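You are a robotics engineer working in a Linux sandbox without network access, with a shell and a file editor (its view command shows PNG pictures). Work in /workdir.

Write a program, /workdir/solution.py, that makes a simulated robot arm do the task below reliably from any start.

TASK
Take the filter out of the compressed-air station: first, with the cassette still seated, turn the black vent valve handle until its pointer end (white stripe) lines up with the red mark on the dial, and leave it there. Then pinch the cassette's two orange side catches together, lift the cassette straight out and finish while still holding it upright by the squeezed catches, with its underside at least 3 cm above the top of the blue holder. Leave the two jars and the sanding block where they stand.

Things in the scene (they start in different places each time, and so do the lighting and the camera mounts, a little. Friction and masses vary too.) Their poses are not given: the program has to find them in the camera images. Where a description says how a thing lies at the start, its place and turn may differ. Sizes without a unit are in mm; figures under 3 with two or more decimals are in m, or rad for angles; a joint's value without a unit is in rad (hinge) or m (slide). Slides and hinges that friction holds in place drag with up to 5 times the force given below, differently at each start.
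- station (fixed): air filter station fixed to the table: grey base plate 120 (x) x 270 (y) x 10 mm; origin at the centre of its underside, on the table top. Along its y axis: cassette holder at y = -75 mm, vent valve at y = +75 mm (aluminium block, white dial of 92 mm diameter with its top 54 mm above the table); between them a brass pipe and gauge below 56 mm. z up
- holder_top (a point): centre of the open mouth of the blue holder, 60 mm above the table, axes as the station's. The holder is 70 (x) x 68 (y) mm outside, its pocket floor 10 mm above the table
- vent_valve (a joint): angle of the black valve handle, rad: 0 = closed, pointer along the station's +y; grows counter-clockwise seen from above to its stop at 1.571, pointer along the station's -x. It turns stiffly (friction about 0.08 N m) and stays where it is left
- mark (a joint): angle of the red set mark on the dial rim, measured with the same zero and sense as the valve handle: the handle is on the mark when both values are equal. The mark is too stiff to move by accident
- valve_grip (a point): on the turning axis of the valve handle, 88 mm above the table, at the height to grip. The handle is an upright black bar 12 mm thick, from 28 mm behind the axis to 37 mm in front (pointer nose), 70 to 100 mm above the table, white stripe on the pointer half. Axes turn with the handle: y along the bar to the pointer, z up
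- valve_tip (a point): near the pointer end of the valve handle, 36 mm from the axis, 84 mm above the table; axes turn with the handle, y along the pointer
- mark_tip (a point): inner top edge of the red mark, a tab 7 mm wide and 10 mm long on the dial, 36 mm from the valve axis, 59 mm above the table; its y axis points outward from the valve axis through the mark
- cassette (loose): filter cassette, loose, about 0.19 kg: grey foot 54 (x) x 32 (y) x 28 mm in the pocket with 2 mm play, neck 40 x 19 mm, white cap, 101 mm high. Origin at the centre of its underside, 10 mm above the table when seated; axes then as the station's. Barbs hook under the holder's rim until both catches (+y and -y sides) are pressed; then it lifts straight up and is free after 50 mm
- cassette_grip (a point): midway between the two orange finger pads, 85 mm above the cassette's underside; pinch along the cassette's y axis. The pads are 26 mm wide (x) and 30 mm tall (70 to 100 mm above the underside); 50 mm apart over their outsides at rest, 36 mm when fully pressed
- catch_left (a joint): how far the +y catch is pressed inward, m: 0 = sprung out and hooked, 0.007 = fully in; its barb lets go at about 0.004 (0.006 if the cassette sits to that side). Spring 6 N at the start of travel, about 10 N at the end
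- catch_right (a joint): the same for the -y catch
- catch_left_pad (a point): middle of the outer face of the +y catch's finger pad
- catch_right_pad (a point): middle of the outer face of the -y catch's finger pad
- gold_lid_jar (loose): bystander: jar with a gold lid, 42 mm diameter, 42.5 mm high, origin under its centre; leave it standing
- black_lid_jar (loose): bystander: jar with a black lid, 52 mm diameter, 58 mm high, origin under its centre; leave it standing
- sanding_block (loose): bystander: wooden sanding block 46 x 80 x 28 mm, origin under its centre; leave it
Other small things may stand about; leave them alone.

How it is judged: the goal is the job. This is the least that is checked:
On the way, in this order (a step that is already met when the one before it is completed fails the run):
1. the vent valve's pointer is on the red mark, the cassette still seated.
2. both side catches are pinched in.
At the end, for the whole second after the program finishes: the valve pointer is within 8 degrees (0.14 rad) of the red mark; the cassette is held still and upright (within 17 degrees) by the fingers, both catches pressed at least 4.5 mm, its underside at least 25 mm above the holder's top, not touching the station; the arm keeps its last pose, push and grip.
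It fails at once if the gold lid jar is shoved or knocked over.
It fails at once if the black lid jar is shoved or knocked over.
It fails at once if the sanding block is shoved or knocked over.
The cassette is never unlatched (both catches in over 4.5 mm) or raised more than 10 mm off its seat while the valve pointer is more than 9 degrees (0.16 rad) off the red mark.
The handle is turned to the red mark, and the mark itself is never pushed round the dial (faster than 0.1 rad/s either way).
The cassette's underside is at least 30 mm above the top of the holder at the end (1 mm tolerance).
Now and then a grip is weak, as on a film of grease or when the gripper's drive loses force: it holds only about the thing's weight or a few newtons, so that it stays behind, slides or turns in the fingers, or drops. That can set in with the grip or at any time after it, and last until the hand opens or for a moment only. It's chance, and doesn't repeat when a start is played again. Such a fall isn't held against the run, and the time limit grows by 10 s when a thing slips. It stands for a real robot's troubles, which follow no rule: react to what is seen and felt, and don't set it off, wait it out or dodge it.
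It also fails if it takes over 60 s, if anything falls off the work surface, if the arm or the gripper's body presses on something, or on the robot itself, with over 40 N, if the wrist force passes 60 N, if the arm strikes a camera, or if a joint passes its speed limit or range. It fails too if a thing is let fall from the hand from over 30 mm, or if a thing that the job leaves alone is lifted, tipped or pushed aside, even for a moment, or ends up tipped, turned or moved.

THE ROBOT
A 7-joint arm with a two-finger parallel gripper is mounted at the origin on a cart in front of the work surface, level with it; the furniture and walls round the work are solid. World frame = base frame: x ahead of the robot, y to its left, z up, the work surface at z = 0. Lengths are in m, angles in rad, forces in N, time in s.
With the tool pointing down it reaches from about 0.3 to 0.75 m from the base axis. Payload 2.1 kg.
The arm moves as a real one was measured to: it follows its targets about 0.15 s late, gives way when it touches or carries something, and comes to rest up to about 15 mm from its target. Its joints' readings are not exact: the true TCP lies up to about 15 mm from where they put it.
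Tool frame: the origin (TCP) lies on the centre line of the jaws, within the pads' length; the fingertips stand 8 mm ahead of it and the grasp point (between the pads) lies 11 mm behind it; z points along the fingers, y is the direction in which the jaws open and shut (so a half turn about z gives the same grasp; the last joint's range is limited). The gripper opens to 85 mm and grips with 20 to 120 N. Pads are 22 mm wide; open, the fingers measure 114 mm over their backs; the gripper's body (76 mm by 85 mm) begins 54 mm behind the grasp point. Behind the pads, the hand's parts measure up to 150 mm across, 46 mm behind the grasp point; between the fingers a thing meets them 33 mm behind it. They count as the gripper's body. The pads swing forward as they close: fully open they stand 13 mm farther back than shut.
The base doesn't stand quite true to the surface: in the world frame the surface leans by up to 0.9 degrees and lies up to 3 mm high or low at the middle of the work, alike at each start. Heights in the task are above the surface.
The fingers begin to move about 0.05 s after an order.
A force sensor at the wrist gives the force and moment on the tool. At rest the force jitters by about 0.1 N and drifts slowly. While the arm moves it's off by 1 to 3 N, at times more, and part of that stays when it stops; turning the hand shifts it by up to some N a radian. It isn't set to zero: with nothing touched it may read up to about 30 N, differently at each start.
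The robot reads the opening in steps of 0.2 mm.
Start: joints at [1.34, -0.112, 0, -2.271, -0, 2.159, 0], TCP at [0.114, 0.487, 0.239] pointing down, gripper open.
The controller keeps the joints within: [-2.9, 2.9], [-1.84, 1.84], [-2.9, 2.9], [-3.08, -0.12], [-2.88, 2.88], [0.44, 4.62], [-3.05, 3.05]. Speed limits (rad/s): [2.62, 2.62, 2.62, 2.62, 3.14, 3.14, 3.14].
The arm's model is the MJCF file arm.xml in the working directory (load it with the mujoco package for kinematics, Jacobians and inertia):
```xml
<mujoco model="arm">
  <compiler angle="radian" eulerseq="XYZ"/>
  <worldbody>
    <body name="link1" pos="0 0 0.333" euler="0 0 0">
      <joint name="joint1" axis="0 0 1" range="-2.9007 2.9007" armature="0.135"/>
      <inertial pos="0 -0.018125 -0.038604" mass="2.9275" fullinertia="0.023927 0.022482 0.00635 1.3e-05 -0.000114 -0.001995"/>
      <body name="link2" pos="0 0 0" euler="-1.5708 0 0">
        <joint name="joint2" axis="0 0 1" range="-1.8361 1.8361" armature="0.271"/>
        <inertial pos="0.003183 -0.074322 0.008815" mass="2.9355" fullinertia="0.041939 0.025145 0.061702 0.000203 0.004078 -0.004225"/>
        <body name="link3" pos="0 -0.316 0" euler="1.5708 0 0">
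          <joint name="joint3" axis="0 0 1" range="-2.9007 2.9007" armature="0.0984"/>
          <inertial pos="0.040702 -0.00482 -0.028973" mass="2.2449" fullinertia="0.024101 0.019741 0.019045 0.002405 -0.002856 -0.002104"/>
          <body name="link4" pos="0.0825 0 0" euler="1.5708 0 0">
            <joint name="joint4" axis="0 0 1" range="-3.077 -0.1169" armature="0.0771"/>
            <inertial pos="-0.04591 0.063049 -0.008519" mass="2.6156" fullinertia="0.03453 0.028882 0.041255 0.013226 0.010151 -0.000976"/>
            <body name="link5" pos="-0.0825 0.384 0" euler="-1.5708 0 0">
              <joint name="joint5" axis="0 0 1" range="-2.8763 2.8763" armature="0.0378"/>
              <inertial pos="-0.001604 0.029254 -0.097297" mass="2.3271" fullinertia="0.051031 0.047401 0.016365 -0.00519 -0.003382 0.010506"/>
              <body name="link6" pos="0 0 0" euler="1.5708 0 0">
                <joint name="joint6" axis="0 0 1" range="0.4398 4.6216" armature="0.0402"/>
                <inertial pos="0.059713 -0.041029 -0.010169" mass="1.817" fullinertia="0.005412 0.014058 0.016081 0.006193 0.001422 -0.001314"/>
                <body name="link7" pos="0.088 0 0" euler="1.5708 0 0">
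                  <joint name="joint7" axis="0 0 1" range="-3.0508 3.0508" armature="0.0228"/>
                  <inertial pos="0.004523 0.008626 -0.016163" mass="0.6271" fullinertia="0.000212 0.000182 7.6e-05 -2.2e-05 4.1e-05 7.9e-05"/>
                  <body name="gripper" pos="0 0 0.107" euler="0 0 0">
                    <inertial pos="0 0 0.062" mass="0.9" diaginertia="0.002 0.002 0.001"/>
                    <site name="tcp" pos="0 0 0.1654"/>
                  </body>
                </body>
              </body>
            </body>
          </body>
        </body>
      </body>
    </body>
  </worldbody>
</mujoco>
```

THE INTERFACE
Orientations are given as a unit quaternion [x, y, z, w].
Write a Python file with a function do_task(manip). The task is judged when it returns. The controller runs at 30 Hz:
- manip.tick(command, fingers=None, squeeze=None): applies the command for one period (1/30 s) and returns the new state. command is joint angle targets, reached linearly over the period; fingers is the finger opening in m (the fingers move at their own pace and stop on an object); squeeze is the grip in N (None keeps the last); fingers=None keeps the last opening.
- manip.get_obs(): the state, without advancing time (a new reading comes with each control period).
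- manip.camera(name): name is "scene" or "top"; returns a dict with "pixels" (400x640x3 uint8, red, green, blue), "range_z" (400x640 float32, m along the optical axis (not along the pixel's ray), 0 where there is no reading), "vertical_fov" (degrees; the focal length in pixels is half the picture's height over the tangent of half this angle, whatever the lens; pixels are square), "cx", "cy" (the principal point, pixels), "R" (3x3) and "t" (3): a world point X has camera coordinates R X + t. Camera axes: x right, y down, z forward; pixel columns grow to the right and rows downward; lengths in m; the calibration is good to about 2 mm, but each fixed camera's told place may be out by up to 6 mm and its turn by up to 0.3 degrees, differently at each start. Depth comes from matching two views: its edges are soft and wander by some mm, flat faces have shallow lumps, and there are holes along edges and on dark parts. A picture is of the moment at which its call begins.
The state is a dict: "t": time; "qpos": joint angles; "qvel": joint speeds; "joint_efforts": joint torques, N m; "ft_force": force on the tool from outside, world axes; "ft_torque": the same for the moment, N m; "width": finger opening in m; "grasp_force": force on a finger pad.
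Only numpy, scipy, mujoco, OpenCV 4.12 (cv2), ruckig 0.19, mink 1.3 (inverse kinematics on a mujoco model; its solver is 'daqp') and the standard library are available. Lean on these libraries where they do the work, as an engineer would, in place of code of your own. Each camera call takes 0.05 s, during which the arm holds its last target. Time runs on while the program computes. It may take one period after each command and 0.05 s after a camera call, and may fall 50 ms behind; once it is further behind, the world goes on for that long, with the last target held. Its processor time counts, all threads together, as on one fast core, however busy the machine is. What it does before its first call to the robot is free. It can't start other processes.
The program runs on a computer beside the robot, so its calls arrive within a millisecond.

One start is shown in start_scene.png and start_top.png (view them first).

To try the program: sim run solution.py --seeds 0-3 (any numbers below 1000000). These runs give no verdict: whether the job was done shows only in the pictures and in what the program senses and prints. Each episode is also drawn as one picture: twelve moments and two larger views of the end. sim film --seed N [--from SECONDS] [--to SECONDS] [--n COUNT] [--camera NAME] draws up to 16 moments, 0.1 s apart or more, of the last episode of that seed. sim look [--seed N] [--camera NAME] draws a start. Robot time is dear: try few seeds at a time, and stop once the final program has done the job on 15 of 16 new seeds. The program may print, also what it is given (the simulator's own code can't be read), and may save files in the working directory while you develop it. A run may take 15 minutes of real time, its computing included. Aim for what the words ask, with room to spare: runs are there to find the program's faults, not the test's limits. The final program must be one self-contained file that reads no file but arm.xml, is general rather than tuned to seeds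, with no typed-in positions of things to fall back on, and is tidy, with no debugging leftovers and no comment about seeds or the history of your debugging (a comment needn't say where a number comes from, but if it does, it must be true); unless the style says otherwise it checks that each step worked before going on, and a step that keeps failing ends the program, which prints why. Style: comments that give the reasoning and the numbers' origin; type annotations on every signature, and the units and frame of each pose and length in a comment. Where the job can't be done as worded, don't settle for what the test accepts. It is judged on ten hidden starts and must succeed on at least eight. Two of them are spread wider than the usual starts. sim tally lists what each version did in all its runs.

View /workdir/start_scene.png

View /workdir/start_top.png

```bash
cd /workdir; ls -la; sim --help; sim run --help; sim look --help; sim film --help; nproc; python -V
```

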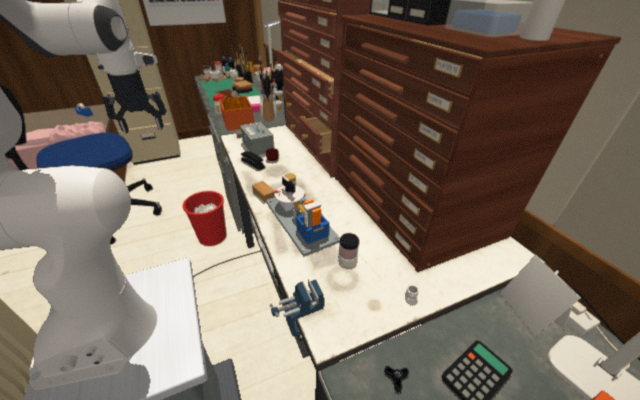

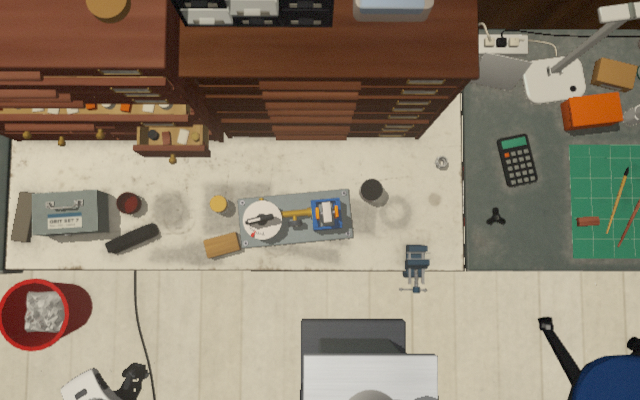

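```text
total 804
drwxr-xr-x  3 agent agent   4096 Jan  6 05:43 .
drwxr-xr-x 23 root  root    4096 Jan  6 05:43 ..
-rw-r--r--  1 agent agent   2521 Jan  1  1970 arm.xml
drwxr-xr-x  2 agent agent   4096 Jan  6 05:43 pics
-rw-r--r--  1 agent agent 422721 Jan  1  1970 start_scene.png
-rw-r--r--  1 agent agent 379848 Jan  1  1970 start_top.png
usage: sim [-h] {run,look,film,tally} ...

positional arguments:
  {run,look,film,tally}

options:
  -h, --help            show this help message and exit
usage: sim run [-h] [--seeds SEEDS] [--film] program

positional arguments:
  program

options:
  -h, --help     show this help message and exit
  --seeds SEEDS
  --film
usage: sim look [-h] [--seed SEED] [--camera CAMERA]

options:
  -h, --help       show this help message and exit
  --seed SEED
  --camera CAMERA
usage: sim film [-h] [--seed SEED] [--from START] [--to STOP] [--n N]
                [--camera CAMERA]

options:
  -h, --help       show this help message and exit
  --seed SEED
  --from START
  --to STOP
  --n N
  --camera CAMERA
4
Python 3.13.15
```

```bash
cd /workdir; mkdir -p data; cat > cap.py <<'E'
import numpy as np, pickle, time, os
def do_task(manip):
    o=manip.get_obs(); print(o)
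    d={'obs':o}
    for n in ('scene','top'):
        d[n]=[manip.camera(n) for _ in range(4)]
        c=d[n][0]; print(n,{k:v for k,v in c.items() if k not in('pixels','range_z')}, -np.array(c['R']).T@np.array(c['t']))
    k=len(os.listdir('data'))
    pickle.dump(d,open(f'data/cap{k}.pkl','wb'))
E
time sim run cap.py --seeds 0-5; ls -la data pics
```

```text
seed 0: ran (1.7 s)
  peaks (forces smoothed over 0.04 s; joint_speed as a share of its limit): {'wrist_N': 0.04, 'joint_speed': 0.0}
  printed:
    {'t': 0.0, 'qpos': array([ 1.33999715e+00, -1.08117419e-01,  6.20468218e-05, -2.27017191e+00,
           -1.64695461e-07,  2.15927680e+00,  1.44240517e-05]), 'qvel': array([-6.88050484e-04, -4.15050345e-04, -8.18233868e-04, -7.74681382e-05,
            2.79872870e-04,  1.26544961e-03,  4.24410234e-04]), 'joint_efforts': array([-4.41336485e-01, -2.75370549e+01, -4.88650006e-01,  2.31247127e+01,
            6.44103613e-01,  2.45022177e+00,  1.28778524e-02]), 'ft_force': array([  7.04627833,  13.57671638, -22.74315337]), 'ft_torque': array([ 0.37810942, -0.44407853, -0.14960673]), 'grasp_force': 0.0, 'width': 0.085374}
    scene {'vertical_fov': 67.05818492279701, 'cx': 314.2377666685428, 'cy': 202.01075172605442, 'R': array([[ 0.90686561, -0.41955973, -0.03955246],
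           [-0.2861362 , -0.54412235, -0.78870586],
           [ 0.30938784,  0.72656761, -0.61349708]]), 't': array([-0.38672979,  0.27542049,  0.64564024])} [ 0.22976648 -0.48149509  0.59802805]
    top {'vertical_fov': 37.90789255025227, 'cx': 315.30748395627484, 'cy': 204.06873447232937, 'R': array([[ 0.00266487, -0.99999526, -0.00153996],
           [-0.99579113, -0.00251258, -0.0916172 ],
           [ 0.09161289,  0.00177763, -0.99579311]]), 't': array([0.15503593, 0.52152883, 1.35082805])} [0.39516737 0.15394431 1.39316502]
seed 1: ran (1.7 s)
  peaks (forces smoothed over 0.04 s; joint_speed as a share of its limit): {'wrist_N': 0.04, 'joint_speed': 0.0}
  printed:
    {'t': 0.0, 'qpos': array([ 1.34000645e+00, -1.08108896e-01,  4.90783167e-05, -2.27018117e+00,
            2.46220298e-06,  2.15930140e+00, -3.95641729e-06]), 'qvel': array([-0.0005852 , -0.00015384,  0.00052368,  0.000531  ,  0.00036816,
            0.00073157,  0.00062592]), 'joint_efforts': array([-4.32546487e-01, -2.74716489e+01, -4.57206990e-01,  2.32025711e+01,
            7.02366388e-01,  2.47534223e+00,  1.18537714e-02]), 'ft_force': array([  2.03112753, -12.91900277,  -5.86398004]), 'ft_torque': array([-0.15407303,  0.02911674, -0.13184006]), 'grasp_force': 0.0, 'width': 0.085374}
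    scene {'vertical_fov': 67.05818492279701, 'cx': 314.2377666685428, 'cy': 202.01075172605442, 'R': array([[ 0.90446619, -0.42626748, -0.01539271],
           [-0.27198983, -0.54856552, -0.79063102],
           [ 0.32857638,  0.71928569, -0.61209939]]), 't': array([-0.41064201,  0.28765812,  0.61988557])} [ 0.24597214 -0.46311883  0.60054212]
    top {'vertical_fov': 37.90789255025227, 'cx': 315.30748395627484, 'cy': 204.06873447232937, 'R': array([[-0.01921339, -0.99981345,  0.00197842],
           [-0.99756338,  0.01903734, -0.06711841],
           [ 0.06706823, -0.00326317, -0.99774306]]), 't': array([0.14808159, 0.48439789, 1.35949858])} [0.39488359 0.1432686  1.38864932]
seed 2: ran (1.7 s)
  peaks (forces smoothed over 0.04 s; joint_speed as a share of its limit): {'wrist_N': 0.04, 'joint_speed': 0.0}
  printed:
    {'t': 0.0, 'qpos': array([ 1.34001897e+00, -1.08108578e-01,  5.50591602e-05, -2.27017278e+00,
           -7.65506007e-06,  2.15930886e+00,  2.24091642e-06]), 'qvel': array([ 0.00045375,  0.00012679,  0.00018578, -0.00059023,  0.00028134,
            0.00037268,  0.0004085 ]), 'joint_efforts': array([ -0.44251643, -27.53168417,  -0.55496133,  23.12399923,
             0.66202227,   2.45466078,  -0.057869  ]), 'ft_force': array([ -0.52653011,  -4.94273982, -19.51115194]), 'ft_torque': array([ 0.13034691,  0.28533841, -0.07694551]), 'grasp_force': 0.0, 'width': 0.085374}
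    scene {'vertical_fov': 67.05818492279701, 'cx': 314.2377666685428, 'cy': 202.01075172605442, 'R': array([[ 0.91009285, -0.41429991, -0.00930502],
           [-0.26422607, -0.56283521, -0.78319928],
           [ 0.31924219,  0.71524269, -0.62170114]]), 't': array([-0.39894223,  0.26347261,  0.64989622])} [ 0.22521651 -0.48182358  0.60668062]
    top {'vertical_fov': 37.90789255025227, 'cx': 315.30748395627484, 'cy': 204.06873447232937, 'R': array([[-0.02942008, -0.99952871, -0.00876445],
           [-0.99565201,  0.03007902, -0.08816079],
           [ 0.08838286,  0.00613264, -0.9960677 ]]), 't': array([0.15923446, 0.50078566, 1.3775454 ])} [0.38154153 0.13564828 1.41767374]
seed 3: ran (1.7 s)
  peaks (forces smoothed over 0.04 s; joint_speed as a share of its limit): {'wrist_N': 0.04, 'joint_speed': 0.0}
  printed:
    {'t': 0.0, 'qpos': array([ 1.34000995e+00, -1.08110251e-01,  4.57712145e-05, -2.27017383e+00,
            1.49778858e-05,  2.15929650e+00,  5.17320618e-06]), 'qvel': array([ 8.66114386e-05,  2.65601877e-04, -3.74531801e-04, -4.26471508e-04,
           -5.94248167e-05, -2.30276207e-04,  3.16776947e-04]), 'joint_efforts': array([-3.76112363e-01, -2.75037536e+01, -5.20813611e-01,  2.30642671e+01,
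            6.60321831e-01,  2.49262403e+00,  2.55042693e-02]), 'ft_force': array([ 6.40096538, -0.02896106,  0.59147325]), 'ft_torque': array([ 0.00181756, -0.08817534, -0.05005945]), 'grasp_force': 0.0, 'width': 0.085374}
    scene {'vertical_fov': 67.05818492279701, 'cx': 314.2377666685428, 'cy': 202.01075172605442, 'R': array([[ 0.92353615, -0.38342681,  0.0080537 ],
           [-0.22807808, -0.5659978 , -0.79222905],
           [ 0.30832024,  0.7298153 , -0.61017068]]), 't': array([-0.40206221,  0.27138572,  0.64345555])} [ 0.23482576 -0.47016141  0.61085545]
    top {'vertical_fov': 37.90789255025227, 'cx': 315.30748395627484, 'cy': 204.06873447232937, 'R': array([[-0.01254812, -0.99989788, -0.00683862],
           [-0.9971293 ,  0.01302351, -0.07458914],
           [ 0.07467059,  0.00588304, -0.9971909 ]]), 't': array([0.1498624 , 0.49917122, 1.37799968])} [0.3967227  0.13523931 1.41238635]
seed 4: ran (1.7 s)
  peaks (forces smoothed over 0.04 s; joint_speed as a share of its limit): {'wrist_N': 0.04, 'joint_speed': 0.0}
  printed:
    {'t': 0.0, 'qpos': array([ 1.34000864e+00, -1.08108505e-01,  5.24332361e-05, -2.27016638e+00,
            4.40200369e-06,  2.15929586e+00, -1.50064971e-05]), 'qvel': array([-1.88056907e-04, -4.36094464e-04, -5.58632015e-04,  8.84125789e-05,
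            2.10332227e-04,  5.67880804e-05,  3.14953305e-04]), 'joint_efforts': array([ -0.41904438, -27.5846175 ,  -0.54471506,  23.13599391,
             0.63056786,   2.54076636,  -0.07371358]), 'ft_force': array([-15.92690552,  -1.32916189,  -4.81933537]), 'ft_torque': array([ 0.02323013,  0.49474345, -0.17980483]), 'grasp_force': 0.0, 'width': 0.085374}
    scene {'vertical_fov': 67.05818492279701, 'cx': 314.2377666685428, 'cy': 202.01075172605442, 'R': array([[ 0.90727726, -0.42039296, -0.01085023],
           [-0.27782943, -0.57983401, -0.76590034],
           [ 0.31568778,  0.69789848, -0.64286775]]), 't': array([-0.40544944,  0.27731475,  0.64441758])} [ 0.2414665  -0.45938961  0.62227152]
    top {'vertical_fov': 37.90789255025227, 'cx': 315.30748395627484, 'cy': 204.06873447232937, 'R': array([[-0.03277626, -0.99945987,  0.00238575],
           [-0.9950712 ,  0.03240863, -0.09371759],
           [ 0.09358965, -0.0054457 , -0.99559596]]), 't': array([0.15111854, 0.52030455, 1.34272449])} [0.39702806 0.14148664 1.38521224]
seed 5: ran (1.7 s)
  peaks (forces smoothed over 0.04 s; joint_speed as a share of its limit): {'wrist_N': 0.04, 'joint_speed': 0.0}
  printed:
    {'t': 0.0, 'qpos': array([ 1.34001065e+00, -1.08118365e-01,  5.00152535e-05, -2.27018802e+00,
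            6.16852715e-06,  2.15928418e+00, -1.78230053e-05]), 'qvel': array([-3.29682435e-04, -7.47229066e-04, -2.18459937e-05, -8.84325665e-05,
            2.50603963e-04, -6.89409373e-04, -9.28411112e-05]), 'joint_efforts': array([ -0.39176373, -27.60050349,  -0.48476949,  23.03416111,
             0.61876521,   2.43841732,   0.03956902]), 'ft_force': array([  3.12084334, -15.97404405,  -3.11833542]), 'ft_torque': array([-0.91315023, -0.30655013,  0.66929141]), 'grasp_force': 0.0, 'width': 0.085374}
    scene {'vertical_fov': 67.05818492279701, 'cx': 314.2377666685428, 'cy': 202.01075172605442, 'R': array([[ 0.89438079, -0.44660509, -0.02503788],
           [-0.28439729, -0.52455121, -0.80247381],
           [ 0.34525524,  0.72483786, -0.5961618 ]]), 't': array([-0.3993695 ,  0.31016886,  0.60451933])} [ 0.23668613 -0.4538395   0.59929435]
    top {'vertical_fov': 37.90789255025227, 'cx': 315.30748395627484, 'cy': 204.06873447232937, 'R': array([[-1.98042191e-02, -9.99803080e-01, -1.26262897e-03],
           [-9.94844318e-01,  1.98315961e-02, -9.94559700e-02],
           [ 9.94614251e-02, -7.13528563e-04, -9.95041163e-01]]), 't': array([0.15069497, 0.50791072, 1.37165613])} [0.37184962 0.14157134 1.41555934]
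6 run
data:
total 84032
drwxr-xr-x 2 agent agent     4096 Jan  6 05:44 .
drwxr-xr-x 4 agent agent     4096 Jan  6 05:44 ..
-rw-r--r-- 1 agent agent 14339108 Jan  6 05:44 cap0.pkl
-rw-r--r-- 1 agent agent 14339108 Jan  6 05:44 cap1.pkl
-rw-r--r-- 1 agent agent 14339108 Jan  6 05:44 cap2.pkl
-rw-r--r-- 1 agent agent 14339108 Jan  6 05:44 cap3.pkl
-rw-r--r-- 1 agent agent 14339108 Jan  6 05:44 cap4.pkl
-rw-r--r-- 1 agent agent 14339108 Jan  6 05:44 cap5.pkl

pics:
total 8
drwxr-xr-x 2 agent agent 4096 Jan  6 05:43 .
drwxr-xr-x 4 agent agent 4096 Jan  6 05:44 ..

real	0m16.651s
user	0m0.022s
sys	0m0.005s
```

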